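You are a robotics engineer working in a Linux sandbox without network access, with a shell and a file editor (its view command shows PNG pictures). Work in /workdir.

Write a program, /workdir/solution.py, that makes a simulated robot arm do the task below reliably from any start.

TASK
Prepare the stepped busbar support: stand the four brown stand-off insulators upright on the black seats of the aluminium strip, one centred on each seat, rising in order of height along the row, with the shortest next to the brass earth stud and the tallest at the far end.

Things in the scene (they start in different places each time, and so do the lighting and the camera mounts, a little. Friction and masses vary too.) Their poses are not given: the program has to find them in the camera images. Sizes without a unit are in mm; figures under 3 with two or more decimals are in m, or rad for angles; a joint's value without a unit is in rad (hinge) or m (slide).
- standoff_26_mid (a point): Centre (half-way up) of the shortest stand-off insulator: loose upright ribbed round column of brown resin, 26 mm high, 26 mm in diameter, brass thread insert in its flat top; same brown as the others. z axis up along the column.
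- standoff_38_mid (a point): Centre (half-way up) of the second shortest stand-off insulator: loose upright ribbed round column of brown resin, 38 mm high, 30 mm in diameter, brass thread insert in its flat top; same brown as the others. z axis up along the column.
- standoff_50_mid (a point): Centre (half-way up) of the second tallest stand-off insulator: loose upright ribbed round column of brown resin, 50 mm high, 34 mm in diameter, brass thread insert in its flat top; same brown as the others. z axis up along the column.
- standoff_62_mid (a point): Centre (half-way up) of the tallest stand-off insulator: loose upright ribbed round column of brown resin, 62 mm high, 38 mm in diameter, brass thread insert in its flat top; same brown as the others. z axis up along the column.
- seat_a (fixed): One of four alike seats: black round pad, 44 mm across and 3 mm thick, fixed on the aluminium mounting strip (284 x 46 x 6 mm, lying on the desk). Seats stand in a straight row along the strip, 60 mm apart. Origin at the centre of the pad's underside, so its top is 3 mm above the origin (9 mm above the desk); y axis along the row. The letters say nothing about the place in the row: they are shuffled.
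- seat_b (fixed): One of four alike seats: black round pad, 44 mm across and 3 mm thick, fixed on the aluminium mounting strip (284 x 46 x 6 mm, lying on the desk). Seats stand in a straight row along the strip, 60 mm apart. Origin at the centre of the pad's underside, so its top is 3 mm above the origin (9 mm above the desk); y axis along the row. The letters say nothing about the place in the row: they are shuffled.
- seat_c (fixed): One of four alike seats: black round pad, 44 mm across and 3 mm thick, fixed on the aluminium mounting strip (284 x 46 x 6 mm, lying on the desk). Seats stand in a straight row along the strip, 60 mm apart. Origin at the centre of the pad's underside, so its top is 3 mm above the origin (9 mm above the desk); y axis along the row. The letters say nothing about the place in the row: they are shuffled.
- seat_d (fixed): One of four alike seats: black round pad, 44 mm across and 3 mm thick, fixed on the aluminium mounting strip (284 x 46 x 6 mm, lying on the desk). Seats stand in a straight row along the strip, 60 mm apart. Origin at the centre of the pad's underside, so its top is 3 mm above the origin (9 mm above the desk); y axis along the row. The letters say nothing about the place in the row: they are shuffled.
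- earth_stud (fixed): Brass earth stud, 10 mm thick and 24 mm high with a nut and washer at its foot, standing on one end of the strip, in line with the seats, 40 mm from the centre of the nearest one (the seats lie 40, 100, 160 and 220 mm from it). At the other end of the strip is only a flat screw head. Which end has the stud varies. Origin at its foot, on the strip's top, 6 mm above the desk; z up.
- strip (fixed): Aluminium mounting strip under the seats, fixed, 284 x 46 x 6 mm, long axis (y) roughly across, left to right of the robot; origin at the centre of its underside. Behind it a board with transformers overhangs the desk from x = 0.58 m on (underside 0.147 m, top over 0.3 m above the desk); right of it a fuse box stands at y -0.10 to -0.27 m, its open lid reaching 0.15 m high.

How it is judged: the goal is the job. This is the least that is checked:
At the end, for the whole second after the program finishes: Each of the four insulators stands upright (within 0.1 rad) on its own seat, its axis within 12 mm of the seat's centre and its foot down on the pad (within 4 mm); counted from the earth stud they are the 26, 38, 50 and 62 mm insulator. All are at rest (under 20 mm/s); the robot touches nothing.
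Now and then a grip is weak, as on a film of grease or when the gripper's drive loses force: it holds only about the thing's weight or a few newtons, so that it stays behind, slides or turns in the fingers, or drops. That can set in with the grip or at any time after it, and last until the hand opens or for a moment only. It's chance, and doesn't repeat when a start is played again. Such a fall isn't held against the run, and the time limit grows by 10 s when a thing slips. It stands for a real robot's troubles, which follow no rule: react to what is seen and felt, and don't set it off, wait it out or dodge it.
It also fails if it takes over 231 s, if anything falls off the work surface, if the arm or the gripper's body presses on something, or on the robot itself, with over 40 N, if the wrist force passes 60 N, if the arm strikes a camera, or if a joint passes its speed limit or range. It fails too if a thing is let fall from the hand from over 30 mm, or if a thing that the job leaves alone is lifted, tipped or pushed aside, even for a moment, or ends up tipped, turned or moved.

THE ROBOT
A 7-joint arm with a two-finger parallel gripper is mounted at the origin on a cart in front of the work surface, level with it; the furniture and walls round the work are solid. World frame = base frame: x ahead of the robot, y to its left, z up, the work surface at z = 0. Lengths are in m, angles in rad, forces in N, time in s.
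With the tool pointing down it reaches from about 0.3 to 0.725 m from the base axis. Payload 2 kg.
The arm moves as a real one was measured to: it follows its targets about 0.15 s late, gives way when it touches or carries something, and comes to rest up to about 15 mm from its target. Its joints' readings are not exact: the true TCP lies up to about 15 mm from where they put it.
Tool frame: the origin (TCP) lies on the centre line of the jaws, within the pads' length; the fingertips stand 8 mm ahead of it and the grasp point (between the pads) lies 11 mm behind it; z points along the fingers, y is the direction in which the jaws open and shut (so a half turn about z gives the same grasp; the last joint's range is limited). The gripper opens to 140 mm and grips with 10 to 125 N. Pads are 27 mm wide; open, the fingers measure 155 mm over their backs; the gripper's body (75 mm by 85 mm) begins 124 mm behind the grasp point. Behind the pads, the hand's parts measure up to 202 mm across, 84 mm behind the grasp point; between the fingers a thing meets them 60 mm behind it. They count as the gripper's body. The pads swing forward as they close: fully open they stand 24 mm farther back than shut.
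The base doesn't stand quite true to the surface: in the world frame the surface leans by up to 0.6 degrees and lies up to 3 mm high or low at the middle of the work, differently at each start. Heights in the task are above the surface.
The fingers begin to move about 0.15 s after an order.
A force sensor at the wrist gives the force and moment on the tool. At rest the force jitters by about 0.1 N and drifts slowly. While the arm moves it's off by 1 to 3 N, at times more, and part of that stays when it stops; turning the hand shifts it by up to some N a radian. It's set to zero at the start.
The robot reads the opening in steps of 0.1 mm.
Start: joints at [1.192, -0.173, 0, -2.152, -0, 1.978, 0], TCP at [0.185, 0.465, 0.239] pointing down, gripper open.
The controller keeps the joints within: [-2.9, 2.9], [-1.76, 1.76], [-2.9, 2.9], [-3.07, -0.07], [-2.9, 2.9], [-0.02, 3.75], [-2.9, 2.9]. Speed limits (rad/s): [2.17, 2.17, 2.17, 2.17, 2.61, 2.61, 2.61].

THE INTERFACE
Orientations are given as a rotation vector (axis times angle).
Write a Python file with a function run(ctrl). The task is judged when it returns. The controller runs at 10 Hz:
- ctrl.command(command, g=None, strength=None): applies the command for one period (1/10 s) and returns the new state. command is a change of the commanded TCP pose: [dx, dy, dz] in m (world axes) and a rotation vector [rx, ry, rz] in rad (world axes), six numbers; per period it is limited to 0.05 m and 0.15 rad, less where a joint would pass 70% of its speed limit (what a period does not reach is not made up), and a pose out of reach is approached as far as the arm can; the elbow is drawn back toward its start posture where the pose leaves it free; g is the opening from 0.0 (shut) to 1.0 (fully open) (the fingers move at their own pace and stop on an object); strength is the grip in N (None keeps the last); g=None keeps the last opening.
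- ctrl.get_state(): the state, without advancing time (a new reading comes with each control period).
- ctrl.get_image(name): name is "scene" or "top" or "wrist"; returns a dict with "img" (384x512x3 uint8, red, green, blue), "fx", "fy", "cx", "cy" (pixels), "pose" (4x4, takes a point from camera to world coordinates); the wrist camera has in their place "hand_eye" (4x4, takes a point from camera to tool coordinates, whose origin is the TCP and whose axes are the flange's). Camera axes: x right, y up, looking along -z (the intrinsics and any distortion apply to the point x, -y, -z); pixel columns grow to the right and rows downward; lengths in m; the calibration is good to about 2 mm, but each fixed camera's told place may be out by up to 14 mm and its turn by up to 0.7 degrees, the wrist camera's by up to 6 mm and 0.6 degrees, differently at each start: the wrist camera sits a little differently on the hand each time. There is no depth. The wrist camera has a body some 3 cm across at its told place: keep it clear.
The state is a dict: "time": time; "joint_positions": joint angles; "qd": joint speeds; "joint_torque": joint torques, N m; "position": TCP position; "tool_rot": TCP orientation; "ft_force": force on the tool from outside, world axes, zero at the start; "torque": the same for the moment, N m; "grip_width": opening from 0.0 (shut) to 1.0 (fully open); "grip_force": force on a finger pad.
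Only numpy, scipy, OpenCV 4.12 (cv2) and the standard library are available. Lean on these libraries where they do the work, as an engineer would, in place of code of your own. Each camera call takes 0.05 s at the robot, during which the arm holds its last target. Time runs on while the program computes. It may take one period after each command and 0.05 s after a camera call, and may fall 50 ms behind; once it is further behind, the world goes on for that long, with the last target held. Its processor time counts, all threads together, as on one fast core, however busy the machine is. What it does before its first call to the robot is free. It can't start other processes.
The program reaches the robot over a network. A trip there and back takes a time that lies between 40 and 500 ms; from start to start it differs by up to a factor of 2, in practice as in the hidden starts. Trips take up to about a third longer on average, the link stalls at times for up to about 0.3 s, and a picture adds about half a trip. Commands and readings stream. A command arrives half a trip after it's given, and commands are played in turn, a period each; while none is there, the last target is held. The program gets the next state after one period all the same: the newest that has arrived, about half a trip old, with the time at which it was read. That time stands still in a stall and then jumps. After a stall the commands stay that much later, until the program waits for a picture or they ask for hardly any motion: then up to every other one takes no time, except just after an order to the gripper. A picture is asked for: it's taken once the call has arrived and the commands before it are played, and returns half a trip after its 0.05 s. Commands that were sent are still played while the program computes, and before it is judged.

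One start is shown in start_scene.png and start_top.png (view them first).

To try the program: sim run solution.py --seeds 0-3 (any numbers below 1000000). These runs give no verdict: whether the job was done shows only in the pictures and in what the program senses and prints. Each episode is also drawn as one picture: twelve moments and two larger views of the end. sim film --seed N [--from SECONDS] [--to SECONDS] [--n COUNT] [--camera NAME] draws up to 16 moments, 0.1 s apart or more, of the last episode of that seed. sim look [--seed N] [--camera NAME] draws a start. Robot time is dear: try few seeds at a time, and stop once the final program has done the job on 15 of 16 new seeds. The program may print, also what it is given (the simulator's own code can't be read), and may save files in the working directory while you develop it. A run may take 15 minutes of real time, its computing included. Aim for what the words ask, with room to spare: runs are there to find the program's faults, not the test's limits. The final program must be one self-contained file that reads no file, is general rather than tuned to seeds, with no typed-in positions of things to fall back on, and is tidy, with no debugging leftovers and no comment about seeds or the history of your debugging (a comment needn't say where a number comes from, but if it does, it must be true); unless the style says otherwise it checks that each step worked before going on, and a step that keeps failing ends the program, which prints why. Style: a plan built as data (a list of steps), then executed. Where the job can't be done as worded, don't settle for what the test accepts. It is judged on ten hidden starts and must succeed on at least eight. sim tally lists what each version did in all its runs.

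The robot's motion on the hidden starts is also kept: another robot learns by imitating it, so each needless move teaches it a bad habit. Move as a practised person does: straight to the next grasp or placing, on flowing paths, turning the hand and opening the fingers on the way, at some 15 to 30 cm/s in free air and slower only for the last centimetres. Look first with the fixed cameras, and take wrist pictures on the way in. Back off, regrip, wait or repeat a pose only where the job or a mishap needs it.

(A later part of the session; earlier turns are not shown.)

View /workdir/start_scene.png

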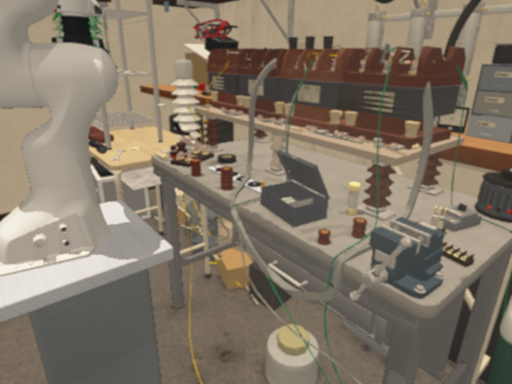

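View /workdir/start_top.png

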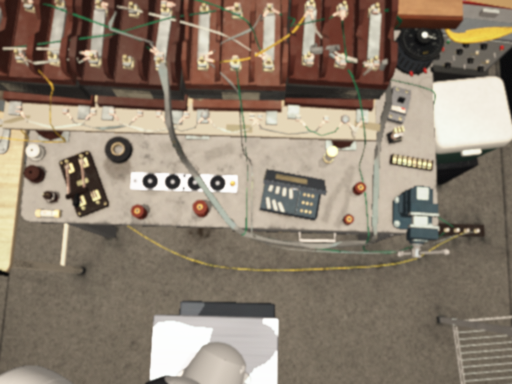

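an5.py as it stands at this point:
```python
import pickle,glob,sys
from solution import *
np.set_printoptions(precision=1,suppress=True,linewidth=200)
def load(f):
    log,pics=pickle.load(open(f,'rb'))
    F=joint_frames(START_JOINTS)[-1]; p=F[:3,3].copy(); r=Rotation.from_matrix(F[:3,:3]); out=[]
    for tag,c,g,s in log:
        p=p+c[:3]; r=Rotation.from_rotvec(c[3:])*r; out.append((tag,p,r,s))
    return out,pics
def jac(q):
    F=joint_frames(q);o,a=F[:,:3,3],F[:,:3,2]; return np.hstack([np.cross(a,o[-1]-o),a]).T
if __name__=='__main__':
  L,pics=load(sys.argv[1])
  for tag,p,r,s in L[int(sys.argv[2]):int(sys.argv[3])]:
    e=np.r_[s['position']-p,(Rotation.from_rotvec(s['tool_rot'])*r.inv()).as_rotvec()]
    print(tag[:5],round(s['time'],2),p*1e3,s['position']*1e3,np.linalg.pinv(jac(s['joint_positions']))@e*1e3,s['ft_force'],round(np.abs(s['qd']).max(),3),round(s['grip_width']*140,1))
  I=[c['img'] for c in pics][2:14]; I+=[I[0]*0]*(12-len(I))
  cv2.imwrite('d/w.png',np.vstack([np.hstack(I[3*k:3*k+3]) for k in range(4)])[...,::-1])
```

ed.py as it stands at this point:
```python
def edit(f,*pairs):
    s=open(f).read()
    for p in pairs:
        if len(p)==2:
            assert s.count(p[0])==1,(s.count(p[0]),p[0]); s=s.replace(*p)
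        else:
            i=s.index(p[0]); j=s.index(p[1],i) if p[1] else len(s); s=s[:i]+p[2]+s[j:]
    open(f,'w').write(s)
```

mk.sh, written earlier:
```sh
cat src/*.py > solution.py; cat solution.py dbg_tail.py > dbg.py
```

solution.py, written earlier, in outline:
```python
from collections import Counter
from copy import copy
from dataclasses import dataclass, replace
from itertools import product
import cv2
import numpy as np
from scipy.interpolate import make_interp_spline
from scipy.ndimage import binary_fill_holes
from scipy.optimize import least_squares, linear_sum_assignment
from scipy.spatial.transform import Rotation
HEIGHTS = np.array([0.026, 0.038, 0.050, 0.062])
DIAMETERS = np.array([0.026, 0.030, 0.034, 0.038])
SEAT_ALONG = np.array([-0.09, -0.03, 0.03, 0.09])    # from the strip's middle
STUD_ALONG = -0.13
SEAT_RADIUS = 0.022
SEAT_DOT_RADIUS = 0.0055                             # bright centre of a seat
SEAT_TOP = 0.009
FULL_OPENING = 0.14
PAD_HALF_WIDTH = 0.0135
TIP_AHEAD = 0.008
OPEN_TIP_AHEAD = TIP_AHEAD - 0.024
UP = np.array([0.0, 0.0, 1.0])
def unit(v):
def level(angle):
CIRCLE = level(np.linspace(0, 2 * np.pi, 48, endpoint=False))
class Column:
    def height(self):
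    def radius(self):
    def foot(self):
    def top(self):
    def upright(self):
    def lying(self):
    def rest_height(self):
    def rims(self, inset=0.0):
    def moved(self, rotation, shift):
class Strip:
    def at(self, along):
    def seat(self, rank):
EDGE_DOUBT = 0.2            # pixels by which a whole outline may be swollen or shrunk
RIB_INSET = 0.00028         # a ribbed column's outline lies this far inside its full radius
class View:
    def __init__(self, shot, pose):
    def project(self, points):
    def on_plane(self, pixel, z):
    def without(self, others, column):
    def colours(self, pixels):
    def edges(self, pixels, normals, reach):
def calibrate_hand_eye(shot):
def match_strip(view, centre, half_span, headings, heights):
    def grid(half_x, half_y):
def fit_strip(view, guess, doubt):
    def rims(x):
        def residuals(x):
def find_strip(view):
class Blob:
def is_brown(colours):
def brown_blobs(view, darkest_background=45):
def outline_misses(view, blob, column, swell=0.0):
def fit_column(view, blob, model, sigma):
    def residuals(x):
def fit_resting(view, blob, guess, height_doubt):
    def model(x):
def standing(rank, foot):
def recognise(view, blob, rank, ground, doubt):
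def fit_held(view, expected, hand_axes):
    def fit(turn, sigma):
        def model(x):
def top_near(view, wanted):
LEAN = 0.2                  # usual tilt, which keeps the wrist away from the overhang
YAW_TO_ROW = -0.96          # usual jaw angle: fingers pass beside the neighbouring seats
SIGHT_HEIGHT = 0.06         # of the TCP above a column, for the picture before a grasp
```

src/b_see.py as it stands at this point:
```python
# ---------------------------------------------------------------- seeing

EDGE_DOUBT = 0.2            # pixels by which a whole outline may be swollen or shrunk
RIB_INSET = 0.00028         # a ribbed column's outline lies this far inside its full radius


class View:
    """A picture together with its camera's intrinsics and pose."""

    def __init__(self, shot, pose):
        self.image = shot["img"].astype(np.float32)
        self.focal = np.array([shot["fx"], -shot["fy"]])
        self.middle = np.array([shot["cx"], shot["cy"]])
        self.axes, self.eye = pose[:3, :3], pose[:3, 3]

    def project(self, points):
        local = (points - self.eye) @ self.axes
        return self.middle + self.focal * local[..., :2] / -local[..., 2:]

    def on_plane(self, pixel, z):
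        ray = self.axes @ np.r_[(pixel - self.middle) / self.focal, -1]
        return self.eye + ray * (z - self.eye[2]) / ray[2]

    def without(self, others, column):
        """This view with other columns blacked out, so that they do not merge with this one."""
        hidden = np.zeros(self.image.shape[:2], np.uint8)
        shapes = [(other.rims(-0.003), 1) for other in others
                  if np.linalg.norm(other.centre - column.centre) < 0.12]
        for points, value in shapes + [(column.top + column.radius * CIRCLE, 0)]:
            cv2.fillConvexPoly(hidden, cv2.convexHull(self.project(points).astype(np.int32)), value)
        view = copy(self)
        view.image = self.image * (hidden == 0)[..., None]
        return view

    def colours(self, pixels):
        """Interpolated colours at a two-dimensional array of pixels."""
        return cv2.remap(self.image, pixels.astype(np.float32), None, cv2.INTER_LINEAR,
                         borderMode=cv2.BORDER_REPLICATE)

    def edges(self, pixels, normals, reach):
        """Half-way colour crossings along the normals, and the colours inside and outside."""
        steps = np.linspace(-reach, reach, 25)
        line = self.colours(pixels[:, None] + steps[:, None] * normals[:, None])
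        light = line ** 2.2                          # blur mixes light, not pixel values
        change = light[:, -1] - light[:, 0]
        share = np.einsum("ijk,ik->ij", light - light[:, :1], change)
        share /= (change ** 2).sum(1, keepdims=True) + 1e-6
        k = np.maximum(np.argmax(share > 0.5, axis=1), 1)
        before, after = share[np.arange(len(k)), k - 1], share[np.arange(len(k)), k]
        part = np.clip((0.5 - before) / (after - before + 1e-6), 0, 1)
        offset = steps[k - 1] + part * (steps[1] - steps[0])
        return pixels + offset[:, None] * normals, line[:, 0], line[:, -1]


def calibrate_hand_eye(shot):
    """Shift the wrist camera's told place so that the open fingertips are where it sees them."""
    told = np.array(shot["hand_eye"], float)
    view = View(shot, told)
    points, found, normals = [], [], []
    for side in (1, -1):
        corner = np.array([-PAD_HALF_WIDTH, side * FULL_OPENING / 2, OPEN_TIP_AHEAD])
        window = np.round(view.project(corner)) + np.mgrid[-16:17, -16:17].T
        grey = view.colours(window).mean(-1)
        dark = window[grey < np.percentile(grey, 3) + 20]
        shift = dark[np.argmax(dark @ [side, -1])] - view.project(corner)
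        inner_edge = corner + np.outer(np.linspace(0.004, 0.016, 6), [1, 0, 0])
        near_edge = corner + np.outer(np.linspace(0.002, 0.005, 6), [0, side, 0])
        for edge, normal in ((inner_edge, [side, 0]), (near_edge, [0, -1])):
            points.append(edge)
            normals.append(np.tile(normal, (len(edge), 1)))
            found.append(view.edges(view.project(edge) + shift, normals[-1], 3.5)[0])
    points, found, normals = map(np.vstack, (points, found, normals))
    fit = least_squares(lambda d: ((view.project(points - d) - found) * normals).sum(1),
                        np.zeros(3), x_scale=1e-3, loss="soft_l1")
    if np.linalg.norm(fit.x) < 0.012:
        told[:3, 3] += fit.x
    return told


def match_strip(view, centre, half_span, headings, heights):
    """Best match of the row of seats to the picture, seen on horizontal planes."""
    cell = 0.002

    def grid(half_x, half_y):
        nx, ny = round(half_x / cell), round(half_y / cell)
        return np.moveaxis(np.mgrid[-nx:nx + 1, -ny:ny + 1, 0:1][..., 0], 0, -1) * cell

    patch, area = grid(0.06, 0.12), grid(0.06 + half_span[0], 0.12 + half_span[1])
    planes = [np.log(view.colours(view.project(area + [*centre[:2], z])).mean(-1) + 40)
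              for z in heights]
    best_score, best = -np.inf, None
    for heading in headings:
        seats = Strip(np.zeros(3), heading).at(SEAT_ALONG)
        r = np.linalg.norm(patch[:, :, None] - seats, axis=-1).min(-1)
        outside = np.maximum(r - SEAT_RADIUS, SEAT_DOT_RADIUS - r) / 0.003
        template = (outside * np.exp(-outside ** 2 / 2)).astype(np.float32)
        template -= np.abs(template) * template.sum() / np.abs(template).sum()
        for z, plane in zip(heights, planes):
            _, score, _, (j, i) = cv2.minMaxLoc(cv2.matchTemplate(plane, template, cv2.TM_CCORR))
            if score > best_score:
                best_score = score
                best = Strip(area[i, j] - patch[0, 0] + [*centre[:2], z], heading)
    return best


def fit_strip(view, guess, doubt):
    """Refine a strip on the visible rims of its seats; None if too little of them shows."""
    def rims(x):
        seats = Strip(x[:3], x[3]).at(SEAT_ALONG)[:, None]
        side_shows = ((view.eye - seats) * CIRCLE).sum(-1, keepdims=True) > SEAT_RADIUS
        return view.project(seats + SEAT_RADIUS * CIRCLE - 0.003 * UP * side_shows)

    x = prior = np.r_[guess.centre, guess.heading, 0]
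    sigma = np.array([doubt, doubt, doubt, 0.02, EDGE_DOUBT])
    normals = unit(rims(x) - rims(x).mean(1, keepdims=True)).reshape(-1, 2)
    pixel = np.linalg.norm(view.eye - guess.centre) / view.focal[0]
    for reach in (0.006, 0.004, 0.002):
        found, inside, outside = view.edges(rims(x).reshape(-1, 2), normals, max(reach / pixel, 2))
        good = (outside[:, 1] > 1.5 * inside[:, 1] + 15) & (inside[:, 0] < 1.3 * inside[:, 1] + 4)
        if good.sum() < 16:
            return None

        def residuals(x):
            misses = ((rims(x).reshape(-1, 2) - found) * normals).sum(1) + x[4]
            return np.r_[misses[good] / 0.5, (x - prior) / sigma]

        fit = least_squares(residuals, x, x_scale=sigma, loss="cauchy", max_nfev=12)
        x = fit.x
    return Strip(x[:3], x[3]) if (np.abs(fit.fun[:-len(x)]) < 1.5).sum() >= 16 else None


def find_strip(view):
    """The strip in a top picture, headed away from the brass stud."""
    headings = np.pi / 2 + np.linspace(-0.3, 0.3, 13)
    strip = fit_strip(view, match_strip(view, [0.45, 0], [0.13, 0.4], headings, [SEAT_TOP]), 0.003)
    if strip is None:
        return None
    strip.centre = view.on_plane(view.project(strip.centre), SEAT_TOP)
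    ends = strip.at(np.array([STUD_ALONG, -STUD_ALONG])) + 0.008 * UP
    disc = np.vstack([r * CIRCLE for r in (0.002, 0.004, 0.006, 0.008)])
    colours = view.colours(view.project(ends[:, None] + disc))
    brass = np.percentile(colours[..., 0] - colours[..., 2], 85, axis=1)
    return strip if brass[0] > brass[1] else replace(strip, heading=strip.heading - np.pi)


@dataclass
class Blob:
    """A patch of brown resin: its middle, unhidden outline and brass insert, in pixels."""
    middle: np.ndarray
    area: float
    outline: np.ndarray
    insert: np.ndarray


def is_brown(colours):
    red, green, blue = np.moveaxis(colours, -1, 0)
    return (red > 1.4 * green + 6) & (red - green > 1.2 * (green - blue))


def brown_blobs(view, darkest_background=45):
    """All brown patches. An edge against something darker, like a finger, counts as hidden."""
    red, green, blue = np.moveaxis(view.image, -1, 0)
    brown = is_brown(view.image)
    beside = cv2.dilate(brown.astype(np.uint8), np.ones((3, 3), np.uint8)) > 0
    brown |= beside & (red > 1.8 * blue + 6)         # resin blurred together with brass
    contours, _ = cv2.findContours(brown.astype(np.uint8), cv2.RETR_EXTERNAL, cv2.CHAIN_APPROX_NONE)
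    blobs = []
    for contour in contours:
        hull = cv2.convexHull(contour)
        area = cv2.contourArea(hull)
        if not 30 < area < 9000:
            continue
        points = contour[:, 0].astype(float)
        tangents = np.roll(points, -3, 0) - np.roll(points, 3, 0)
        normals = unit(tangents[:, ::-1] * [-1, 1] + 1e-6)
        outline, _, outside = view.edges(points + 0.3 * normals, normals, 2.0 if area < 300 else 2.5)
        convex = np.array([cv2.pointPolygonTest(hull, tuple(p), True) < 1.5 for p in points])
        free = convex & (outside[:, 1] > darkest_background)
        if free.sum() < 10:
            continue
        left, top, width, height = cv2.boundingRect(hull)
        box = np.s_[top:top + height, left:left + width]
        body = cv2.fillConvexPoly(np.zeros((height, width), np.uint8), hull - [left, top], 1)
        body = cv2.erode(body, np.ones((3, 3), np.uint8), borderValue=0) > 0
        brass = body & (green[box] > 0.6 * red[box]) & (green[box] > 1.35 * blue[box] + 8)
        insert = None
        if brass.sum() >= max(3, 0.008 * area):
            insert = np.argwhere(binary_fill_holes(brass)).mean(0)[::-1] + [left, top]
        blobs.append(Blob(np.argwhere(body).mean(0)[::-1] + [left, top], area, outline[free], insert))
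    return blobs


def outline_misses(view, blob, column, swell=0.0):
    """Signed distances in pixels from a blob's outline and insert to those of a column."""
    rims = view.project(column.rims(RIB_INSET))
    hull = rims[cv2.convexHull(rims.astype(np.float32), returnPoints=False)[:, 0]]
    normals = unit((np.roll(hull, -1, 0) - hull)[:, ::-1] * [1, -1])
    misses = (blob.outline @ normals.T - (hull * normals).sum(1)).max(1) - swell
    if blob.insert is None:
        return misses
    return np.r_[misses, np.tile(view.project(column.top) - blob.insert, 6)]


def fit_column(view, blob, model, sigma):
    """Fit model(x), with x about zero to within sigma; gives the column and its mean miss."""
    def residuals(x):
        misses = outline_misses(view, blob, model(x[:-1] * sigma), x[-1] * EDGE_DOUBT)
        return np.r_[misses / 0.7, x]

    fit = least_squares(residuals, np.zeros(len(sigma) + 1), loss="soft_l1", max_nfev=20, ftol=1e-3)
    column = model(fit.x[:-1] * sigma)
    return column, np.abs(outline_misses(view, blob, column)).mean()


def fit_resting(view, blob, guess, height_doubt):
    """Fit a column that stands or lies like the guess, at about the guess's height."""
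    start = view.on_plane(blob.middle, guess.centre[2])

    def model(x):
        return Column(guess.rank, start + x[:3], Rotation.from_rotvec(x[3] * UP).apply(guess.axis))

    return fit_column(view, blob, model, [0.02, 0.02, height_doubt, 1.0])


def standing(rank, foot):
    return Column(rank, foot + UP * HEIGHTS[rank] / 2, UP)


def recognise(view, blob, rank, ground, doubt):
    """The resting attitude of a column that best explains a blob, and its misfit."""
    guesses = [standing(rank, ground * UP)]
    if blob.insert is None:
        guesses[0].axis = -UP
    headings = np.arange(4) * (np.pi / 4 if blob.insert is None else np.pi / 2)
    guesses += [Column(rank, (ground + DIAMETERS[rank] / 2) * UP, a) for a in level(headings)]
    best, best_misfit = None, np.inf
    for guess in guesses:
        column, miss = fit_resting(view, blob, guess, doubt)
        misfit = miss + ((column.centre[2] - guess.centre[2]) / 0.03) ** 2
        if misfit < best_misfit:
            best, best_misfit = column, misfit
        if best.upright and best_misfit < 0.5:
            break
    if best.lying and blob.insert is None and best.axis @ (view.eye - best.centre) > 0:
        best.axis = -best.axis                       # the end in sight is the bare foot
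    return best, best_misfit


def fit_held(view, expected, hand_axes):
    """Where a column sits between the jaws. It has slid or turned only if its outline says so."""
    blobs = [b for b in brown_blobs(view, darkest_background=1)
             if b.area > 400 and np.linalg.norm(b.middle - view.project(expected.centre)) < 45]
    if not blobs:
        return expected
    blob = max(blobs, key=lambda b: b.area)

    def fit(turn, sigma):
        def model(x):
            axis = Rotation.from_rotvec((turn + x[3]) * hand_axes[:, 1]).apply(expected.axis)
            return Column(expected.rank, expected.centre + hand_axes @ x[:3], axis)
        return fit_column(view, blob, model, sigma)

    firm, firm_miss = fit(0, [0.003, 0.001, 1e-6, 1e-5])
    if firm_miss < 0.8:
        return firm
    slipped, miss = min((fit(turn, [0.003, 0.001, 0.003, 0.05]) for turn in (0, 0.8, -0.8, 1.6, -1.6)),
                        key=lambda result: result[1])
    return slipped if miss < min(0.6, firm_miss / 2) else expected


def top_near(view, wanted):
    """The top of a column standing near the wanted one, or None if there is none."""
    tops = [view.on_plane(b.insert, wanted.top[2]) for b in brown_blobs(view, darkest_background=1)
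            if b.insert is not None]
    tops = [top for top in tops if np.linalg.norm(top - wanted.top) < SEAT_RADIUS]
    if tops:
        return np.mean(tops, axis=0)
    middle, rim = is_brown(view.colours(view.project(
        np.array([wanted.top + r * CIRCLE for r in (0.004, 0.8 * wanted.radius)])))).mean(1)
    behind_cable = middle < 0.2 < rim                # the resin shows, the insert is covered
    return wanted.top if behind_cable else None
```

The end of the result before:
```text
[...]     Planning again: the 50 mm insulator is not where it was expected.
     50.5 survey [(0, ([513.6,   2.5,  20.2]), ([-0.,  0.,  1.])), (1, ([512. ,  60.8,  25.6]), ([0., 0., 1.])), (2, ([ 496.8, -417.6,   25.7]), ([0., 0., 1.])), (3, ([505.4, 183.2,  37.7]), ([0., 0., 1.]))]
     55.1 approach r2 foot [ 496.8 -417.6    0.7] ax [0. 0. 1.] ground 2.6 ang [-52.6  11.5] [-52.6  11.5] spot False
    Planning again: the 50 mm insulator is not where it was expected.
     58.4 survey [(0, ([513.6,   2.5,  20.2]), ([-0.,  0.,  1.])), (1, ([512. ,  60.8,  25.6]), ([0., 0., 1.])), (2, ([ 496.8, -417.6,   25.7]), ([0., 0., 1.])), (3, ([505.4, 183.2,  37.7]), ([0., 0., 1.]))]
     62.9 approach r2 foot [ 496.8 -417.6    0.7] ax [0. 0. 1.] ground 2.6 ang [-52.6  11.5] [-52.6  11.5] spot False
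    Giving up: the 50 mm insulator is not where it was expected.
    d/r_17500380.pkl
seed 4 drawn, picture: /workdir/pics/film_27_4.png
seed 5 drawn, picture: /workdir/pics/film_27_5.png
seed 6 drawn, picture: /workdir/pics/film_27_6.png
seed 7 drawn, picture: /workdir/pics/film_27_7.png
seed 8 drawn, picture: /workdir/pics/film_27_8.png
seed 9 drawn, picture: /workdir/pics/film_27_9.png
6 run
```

```bash
cd /workdir; cat > an11.py <<'E'
import pickle,glob,sys
from solution import *
def crop(c,u,v,db=45,h=40):
    V=View(c,np.eye(4));k=384//(2*h)
    im=cv2.resize(c['img'][v-h:v+h,u-h:u+h],(384,384),interpolation=cv2.INTER_NEAREST);k=384/(2*h)
    for b in brown_blobs(V,db):
        for p in b.outline: cv2.circle(im,tuple(((p-[u-h,v-h]+.5)*k).astype(int).tolist()),1,(0,255,0),-1)
        if b.insert is not None: cv2.circle(im,tuple(((b.insert-[u-h,v-h]+.5)*k).astype(int).tolist()),3,(0,0,255),-1)
    return im
if __name__=='__main__':
  P=lambda f,t:[c for c in pickle.load(open(f'd/r_{f}.pkl','rb'))[1] if c['tag']==t]
  a=[crop(P(17500380,'approach')[3],258,200),crop(P(17500380,'carry')[0],258,215,1,48),crop(P(17500380,'carry')[1],258,215,1),crop(P(17403171,'carry')[1],258,215,1,48)]
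  b=[crop(P(17433135,'survey')[1],355,205,45,32),crop(P(17400150,'carry')[1],258,215,1,48),crop(P(17400150,'approach')[0],258,200),crop(P(17403171,'approach')[1],258,200)]
  cv2.imwrite('d/s.png',np.vstack([np.hstack(a),np.hstack(b),np.hstack([P(17500380,'approach')[3]['img'],P(17433135,'survey')[1]['img'],P(17500380,'survey')[1]['img']])])[...,::-1])
  print(P(17500380,'approach')[3]['img'][170:225:3,258].tolist())
E
python3 an11.py;python3 an5.py d/r_17433135.pkl 55 72
```

View /workdir/d/s.png

```text
[[100, 69, 57], [131, 81, 66], [222, 126, 100], [219, 124, 98], [218, 127, 94], [255, 244, 140], [168, 154, 148], [158, 150, 148], [255, 239, 144], [223, 135, 94], [206, 112, 88], [210, 129, 104], [244, 235, 221], [245, 237, 226], [245, 238, 226], [245, 238, 227], [244, 237, 225], [246, 238, 227], [245, 238, 226]]
grasp 7.33 [438.5  32.3  39.5] [432.9  31.2  40.9] [  5.7  -6.7  -0.    4.9  18.5 -32.6 -20.1] [-0.3 -0.8  0.4] 0.009 49.9
grasp 7.42 [438.4  32.4  39.5] [432.9  31.2  41. ] [  5.4  -6.8   0.3   4.9  16.7 -32.6 -18.8] [-0.2 -0.7  0.4] 0.009 40.0
grasp 7.52 [438.3  32.5  39.5] [433.1  31.2  41.1] [  5.1  -7.    0.5   5.   14.7 -32.3 -17.4] [-2.1 -1.7  6.1] 0.018 35.8
grasp 7.62 [438.3  32.6  39.4] [433.3  31.2  41.2] [  4.8  -7.1   0.9   5.   12.7 -31.9 -16. ] [-0.4 -0.9  2.5] 0.005 35.8
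carry 7.72 [436.9  32.4  40.1] [433.3  31.3  41.2] [  3.3  -4.2   1.7   4.1   5.  -23.8  -9.4] [ 0.3 -0.8 -0.1] 0.007 36.9
carry 7.83 [429.4  30.9  42.2] [433.2  31.2  41.2] [ -3.6   8.    4.    1.8 -25.2  13.5  17.7] [ 0.2 -1.1  0.3] 0.006 37.3
carry 7.92 [420.5  27.8  49.3] [433.2  31.2  41.2] [-12.   37.1   8.7   0.6 -69.5  68.7  54.2] [ 0.5 -0.9  0. ] 0.006 37.3
carry 8.03 [418.4  26.9  63.9] [433.2  31.2  41.2] [ -21.8   79.5   12.4   -4.3 -111.6  121.1   95.2] [ 0.  -0.8  0.4] 0.004 37.3
carry 8.12 [419.5  24.6  79.4] [433.2  31.1  41.2] [ -30.1  116.6   18.3  -18.1 -153.8  176.6  143.7] [ 0.2 -0.8  0.2] 0.002 37.3
carry 8.22 [428.9  18.5  90.6] [433.2  31.1  41.1] [ -29.2  123.9   29.4  -49.  -179.   213.   188.1] [ 0.1 -0.6  0.4] 0.027 37.3
carry 8.32 [448.3  12.5  94. ] [431.4  30.9  40.9] [ -17.3   87.9   40.3  -97.5 -162.6  208.4  208.4] [ 0.7 -0.5  0.6] 0.208 37.3
carry 8.43 [471.    7.1  94.1] [426.5  28.4  44.7] [   3.2   21.1   47.3 -146.7 -100.2  155.9  184.5] [-0.5  0.3 -1.7] 0.428 37.3
carry 8.53 [498.    5.   94.7] [426.9  25.8  57.6] [  23.3  -62.5   48.6 -176.3  -23.3   54.9  136.5] [-0.7 -0.5 -1. ] 0.564 37.3
carry 8.62 [511.1   2.6  94.6] [430.9  22.9  75.9] [  35.5 -128.5   40.9 -173.1   35.7  -31.7   87.4] [-1.  -0.9  0.1] 0.51 36.9
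carry 8.72 [510.3   1.4  91.7] [440.7  18.4  91.9] [  33.5 -158.1   28.8 -145.1   50.9  -71.2   49.1] [-1.2 -0.7  2.5] 0.313 3.1
carry 8.82 [509.4   2.7  90.9] [455.4  11.7 101.2] [  21.9 -150.1   15.4 -113.8   38.3  -73.8   15.7] [-0.5 -0.7  1.4] 0.348 0.0
carry 8.93 [509.1   3.   90.6] [471.2   5.3 104.1] [  11.9 -116.6    3.4  -75.5   32.   -67.4  -12.8] [-1.5 -1.5  1.2] 0.418 0.0
```

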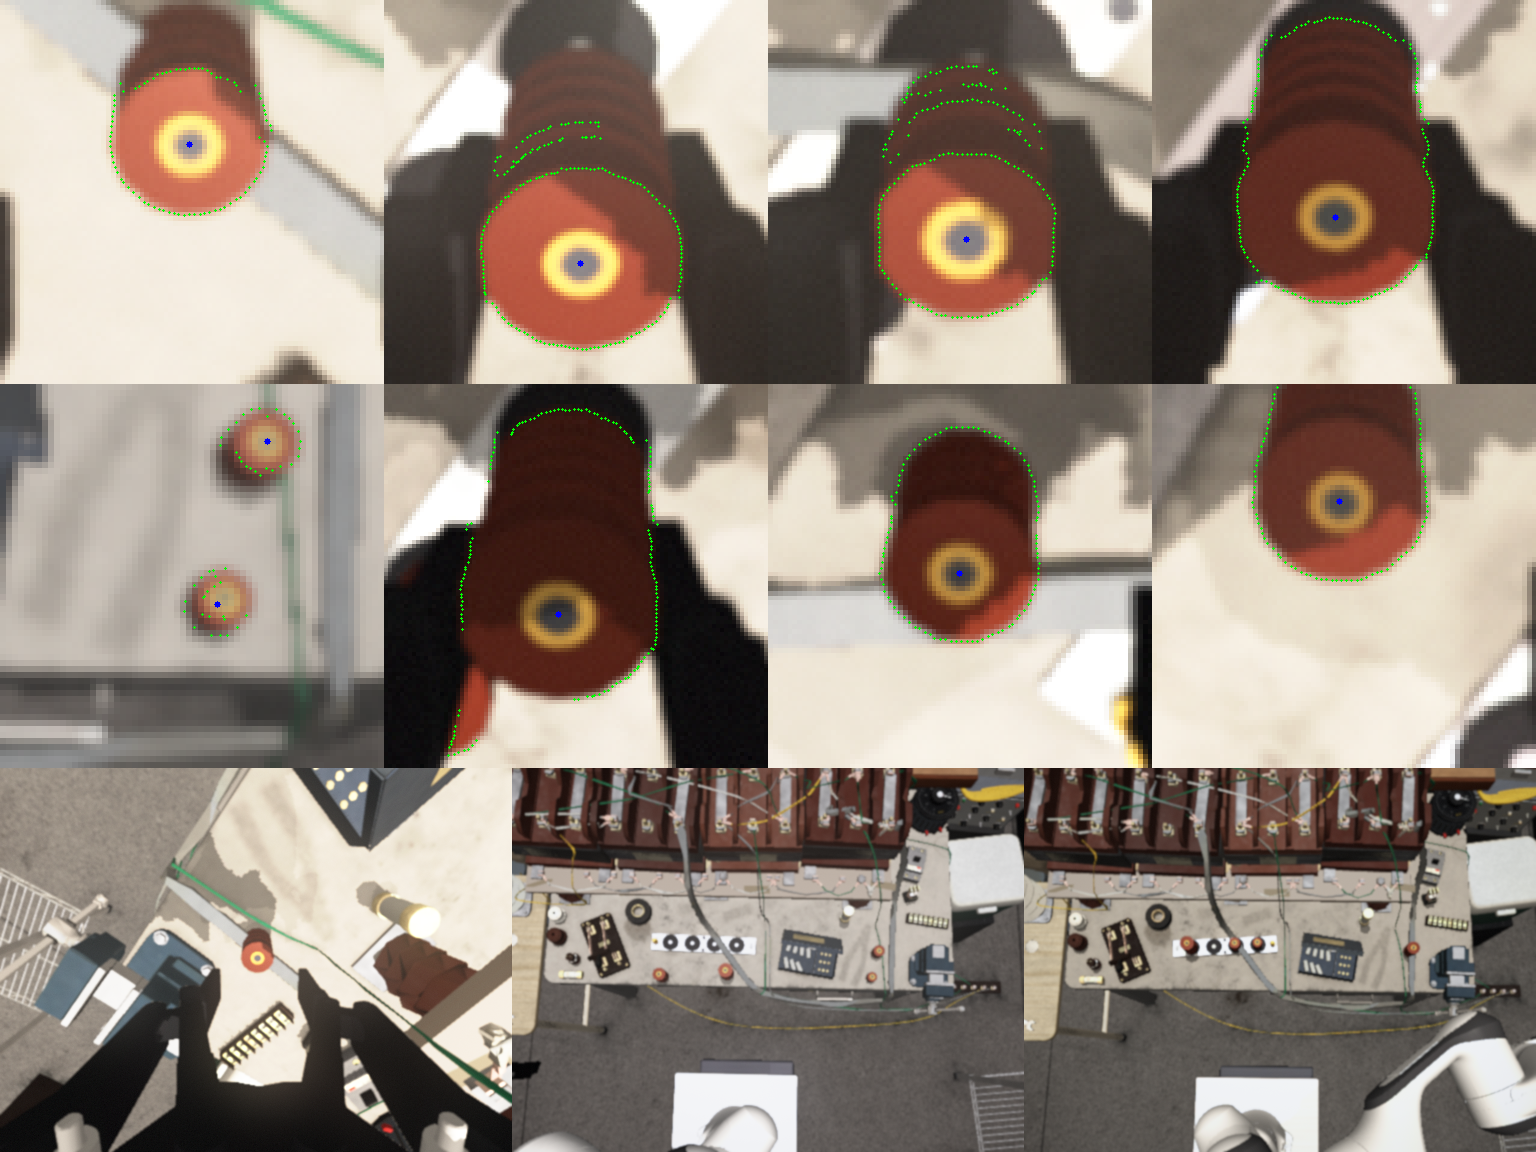

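```bash
cd /workdir; python3 - <<'E'
from ed import edit
edit('src/b_see.py',("    return (red > 1.4 * green + 6) & (red - green > 1.2 * (green - blue))","    return red - green - np.maximum(green - blue, 0) > 0.11 * red + 2"),
("    red, green, blue = np.moveaxis(colours, -1, 0)\n",'    """Redder than warm light can make a grey; this holds in shade and under glare too."""\n    red, green, blue = np.moveaxis(colours, -1, 0)\n'),
("    brown = is_brown(view.image)\n","    brown = is_brown(cv2.GaussianBlur(view.image, (3, 3), 0.5))\n"),
("(red > 1.8 * blue + 6) ","(red > 1.6 * blue + 20)"))
E
sh mk.sh; cat > an12.py <<'E'
from an5 import *
from an11 import crop
M=[];bad=[]
tops=[pickle.load(open(f,'rb'))['top'] for f in sorted(glob.glob('d/g_*'))]
for c in tops:
    v=View(c,c['pose']);B=[(b,v.on_plane(b.middle,.02)) for b in brown_blobs(v)];B=[(b,p) for b,p in B if .34<p[0]<.64 and abs(p[1])<.6]
    C=np.array([[fit_resting(v,b,standing(k,np.zeros(3)),1e-4)[1] for b,p in B] for k in range(4)])
    r,ch=linear_sum_assignment(C**2+[4*(b.insert is None) for b,p in B])
    print(C[r,ch]*10,[B[i][0].area for i in ch],[recognise(v,B[i][0],k,0,1e-4)[0].upright*1 for k,i in zip(r,ch)]==[1]*4,[((p[:2]*1e3).round().tolist(),b.area,b.insert is not None,round(C[:,i].min(),1).item()) for i,(b,p) in enumerate(B) if i not in ch])
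for f in sorted(glob.glob('d/r_17*')):
    L,pics=load(f);he=calibrate_hand_eye(pics[1]);m=[]
    for c in pics:
        if c['tag']!='approach': continue
        T=np.eye(4);T[:3,:3]=Rotation.from_rotvec(c['s']['tool_rot']).as_matrix();T[:3,3]=c['s']['position']; v=View(c,T@he)
        b=min(brown_blobs(v),key=lambda b:np.linalg.norm(b.middle-[258,195])); k=int(round((c['s']['grip_width']*140-56)/4))
        m.append(recognise(v,b,k,.004,.004)[1]); bad.append((m[-1],c))
    d=[]
    for i in range(1,len(L)):
        if L[i-1][0] in('grasp','release') and L[i][0]!=L[i-1][0]:
            P=np.array([l[3]['position'] for l in L[i:i+16]]);P-=P[0];z=np.maximum.accumulate(P[:,2])
            d.append(L[i-1][0][0]+str([[round(np.interp(h,z,P[:,a])*1e3) for a in(0,1)] for h in(.006,.025)]).replace(' ',''))
    print(f,np.array(m)*10,*d)
bad.sort(key=lambda x:-x[0]);cv2.imwrite('d/s.png',np.hstack([crop(c,258,195) for _,c in bad[:4]])[...,::-1])
E
python3 an12.py
```

```text
[2.7 3.7 0.9 1.8] [71.5, 115.5, 157.0, 175.5] True [([519.0, 498.0], 208.5, False, 0.9), ([617.0, -323.0], 57.5, False, 1.8), ([627.0, 467.0], 86.5, False, 1.5)]
[3.4 3.2 1.  2.1] [66.0, 95.0, 154.5, 205.5] True [([495.0, 510.0], 212.5, False, 0.9), ([602.0, 478.0], 81.5, False, 1.4), ([599.0, -300.0], 47.0, False, 1.7)]
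[3.6 3.  1.7 1.8] [66.0, 112.5, 152.5, 209.0] True [([520.0, 504.0], 199.0, False, 0.9), ([629.0, 474.0], 93.0, False, 1.4), ([624.0, -318.0], 58.5, False, 1.9)]
[2.4 2.  1.9 2.7] [66.5, 90.5, 147.5, 216.5] True [([504.0, 484.0], 204.5, False, 0.9), ([520.0, 336.0], 33.5, False, 1.0), ([488.0, 370.0], 513.0, False, 10.7), ([612.0, 453.0], 87.5, False, 1.6), ([613.0, -332.0], 65.0, False, 1.6)]
[7.3 2.1 2.7 2.1] [63.5, 103.5, 142.5, 215.5] True [([464.0, 367.0], 359.0, False, 2.2), ([508.0, 491.0], 200.0, False, 0.8), ([541.0, 384.0], 38.0, False, 1.6), ([616.0, 460.0], 104.5, False, 1.4), ([606.0, -320.0], 73.5, False, 2.0)]
[4.  2.1 1.7 1.4] [63.5, 100.0, 156.0, 206.0] True [([498.0, 493.0], 210.5, False, 0.8), ([605.0, 460.0], 104.0, True, 2.4), ([595.0, -315.0], 59.0, False, 1.8)]
[3.4 3.3 2.  2.2] [65.5, 103.5, 155.5, 181.5] True [([501.0, 492.0], 203.0, False, 0.8), ([613.0, -325.0], 46.0, False, 1.7), ([609.0, 464.0], 94.5, False, 1.3)]
[2.9 2.9 2.  2. ] [69.5, 105.0, 142.5, 204.0] True [([506.0, 498.0], 219.0, False, 0.9), ([614.0, 469.0], 96.5, False, 1.5), ([616.0, -320.0], 61.0, False, 1.9)]
[2.  1.4 2.4 2.1] [69.5, 103.5, 150.0, 182.5] True [([458.0, 342.0], 177.0, False, 1.3), ([487.0, 380.0], 81.0, False, 1.5), ([508.0, 489.0], 212.0, False, 0.8), ([618.0, 454.0], 117.5, True, 2.6), ([613.0, -330.0], 76.0, False, 1.7)]
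[3.9 3.7 2.2 2.4] [68.0, 106.5, 159.5, 180.5] True [([522.0, 498.0], 199.5, False, 0.9), ([626.0, -317.0], 80.5, False, 2.0), ([630.0, 465.0], 105.0, True, 2.4)]
[3.3 3.4 0.9 3.3] [71.0, 101.0, 145.5, 180.0] True [([507.0, 501.0], 196.5, False, 0.8), ([615.0, 471.0], 81.5, False, 1.4), ([607.0, -315.0], 56.5, False, 1.8)]
[2.6 1.  1.  1.3] [79.0, 116.0, 140.0, 228.0] True [([462.0, 377.0], 179.5, False, 1.5), ([486.0, 491.0], 219.0, False, 0.9), ([596.0, -318.0], 72.0, False, 1.9), ([594.0, 461.0], 93.0, False, 1.4)]
d/r_17020622.pkl [4.  4.7 2.8 4.6] g[[5,1],[12,6]] r[[3,3],[6,5]] g[[4,-2],[12,-9]] r[[4,0],[8,-1]] g[[2,-2],[6,-4]] r[[4,1],[7,0]] g[[2,-1],[6,-2]] r[[4,1],[8,1]]
d/r_17020941.pkl [3.  2.9 1.6 2.4] g[[4,1],[11,6]] r[[3,2],[2,4]] g[[4,-2],[12,-7]] r[[4,-1],[8,-3]] g[[2,-3],[6,-5]] r[[4,1],[8,-1]] g[[2,-1],[6,0]] r[[4,1],[7,1]]
d/r_17025872.pkl [2.6 1.8 2.  1.7] g[[3,1],[10,3]] r[[3,1],[3,-6]] g[[3,0],[11,3]] r[[4,-1],[7,-3]] g[[1,-1],[5,-3]] r[[3,0],[7,-2]] g[[3,-2],[6,-3]] r[[2,2],[7,2]]
d/r_17028045.pkl [3.5 5.7 3.2 1.9] g[[5,-1],[12,2]] r[[2,2],[7,5]] g[[3,-2],[11,-11]] r[[4,0],[9,-1]] g[[2,-2],[6,-3]] r[[3,1],[8,1]] g[[2,-2],[5,-1]] r[[2,1],[7,2]]
d/r_17400150.pkl [3.8 5.4 2.6 2.2] g[[-6,-1],[-5,7]] r[[-2,-2],[-3,-2]] g[[-6,-6],[-6,-6]] r[[-2,-5],[0,-11]] g[[-3,2],[-2,3]] r[[-2,-3],[-2,-7]] g[[-2,1],[-1,2]] r[[-4,-1],[-4,-2]]
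d/r_17403171.pkl [3.  3.4 1.7 2.6] g[[-4,-4],[-1,-7]] r[[-3,-1],[-4,0]] g[[-5,-6],[-3,-9]] r[[-2,-4],[-1,-9]] g[[-3,1],[-3,2]] r[[-3,-2],[-3,-6]] g[[-3,1],[-3,2]] r[[-3,-3],[-3,-5]]
d/r_17405632.pkl [3.7 2.9 2.2 2.6] g[[-6,-1],[-4,9]] r[[-4,-1],[-7,1]] g[[-3,-8],[4,-18]] r[[-2,-5],[-2,-7]] g[[-4,2],[-3,3]] r[[-3,-3],[-3,-7]] g[[-4,2],[-3,3]] r[[-3,-4],[-3,-6]]
d/r_17433135.pkl [3.5 3.6 4.8 3.3 1.7 2.1] g[[-7,-3],[-5,-7]] g[[-7,-4],[-5,-6]] r[[-4,0],[-6,6]] g[[-3,-7],[4,-18]] r[[-4,-2],[-3,-4]] g[[-3,1],[-3,2]] r[[-2,-4],[-1,-8]] g[[-3,1],[-2,2]] r[[-3,-2],[-3,-4]]
d/r_17484810.pkl [3.4 4.  1.7 2.5] g[[-7,-4],[-5,-4]] r[[-4,0],[-5,4]] g[[-3,-7],[2,-15]] r[[-3,-3],[-2,-6]] g[[-3,2],[-3,3]] r[[-3,-3],[-3,-5]] g[[-2,1],[0,3]] r[[-2,-3],[-2,-5]]
d/r_17500380.pkl [2.9 2.8 2.2 2.6 2.9 3.1 2.9] g[[-6,-1],[-6,6]] r[[-3,-2],[-4,-2]] g[[-4,-5],[1,-12]] r[[-2,-5],[-2,-9]] g[[-3,2],[-2,3]] r[[-3,-2],[-3,-5]]
```

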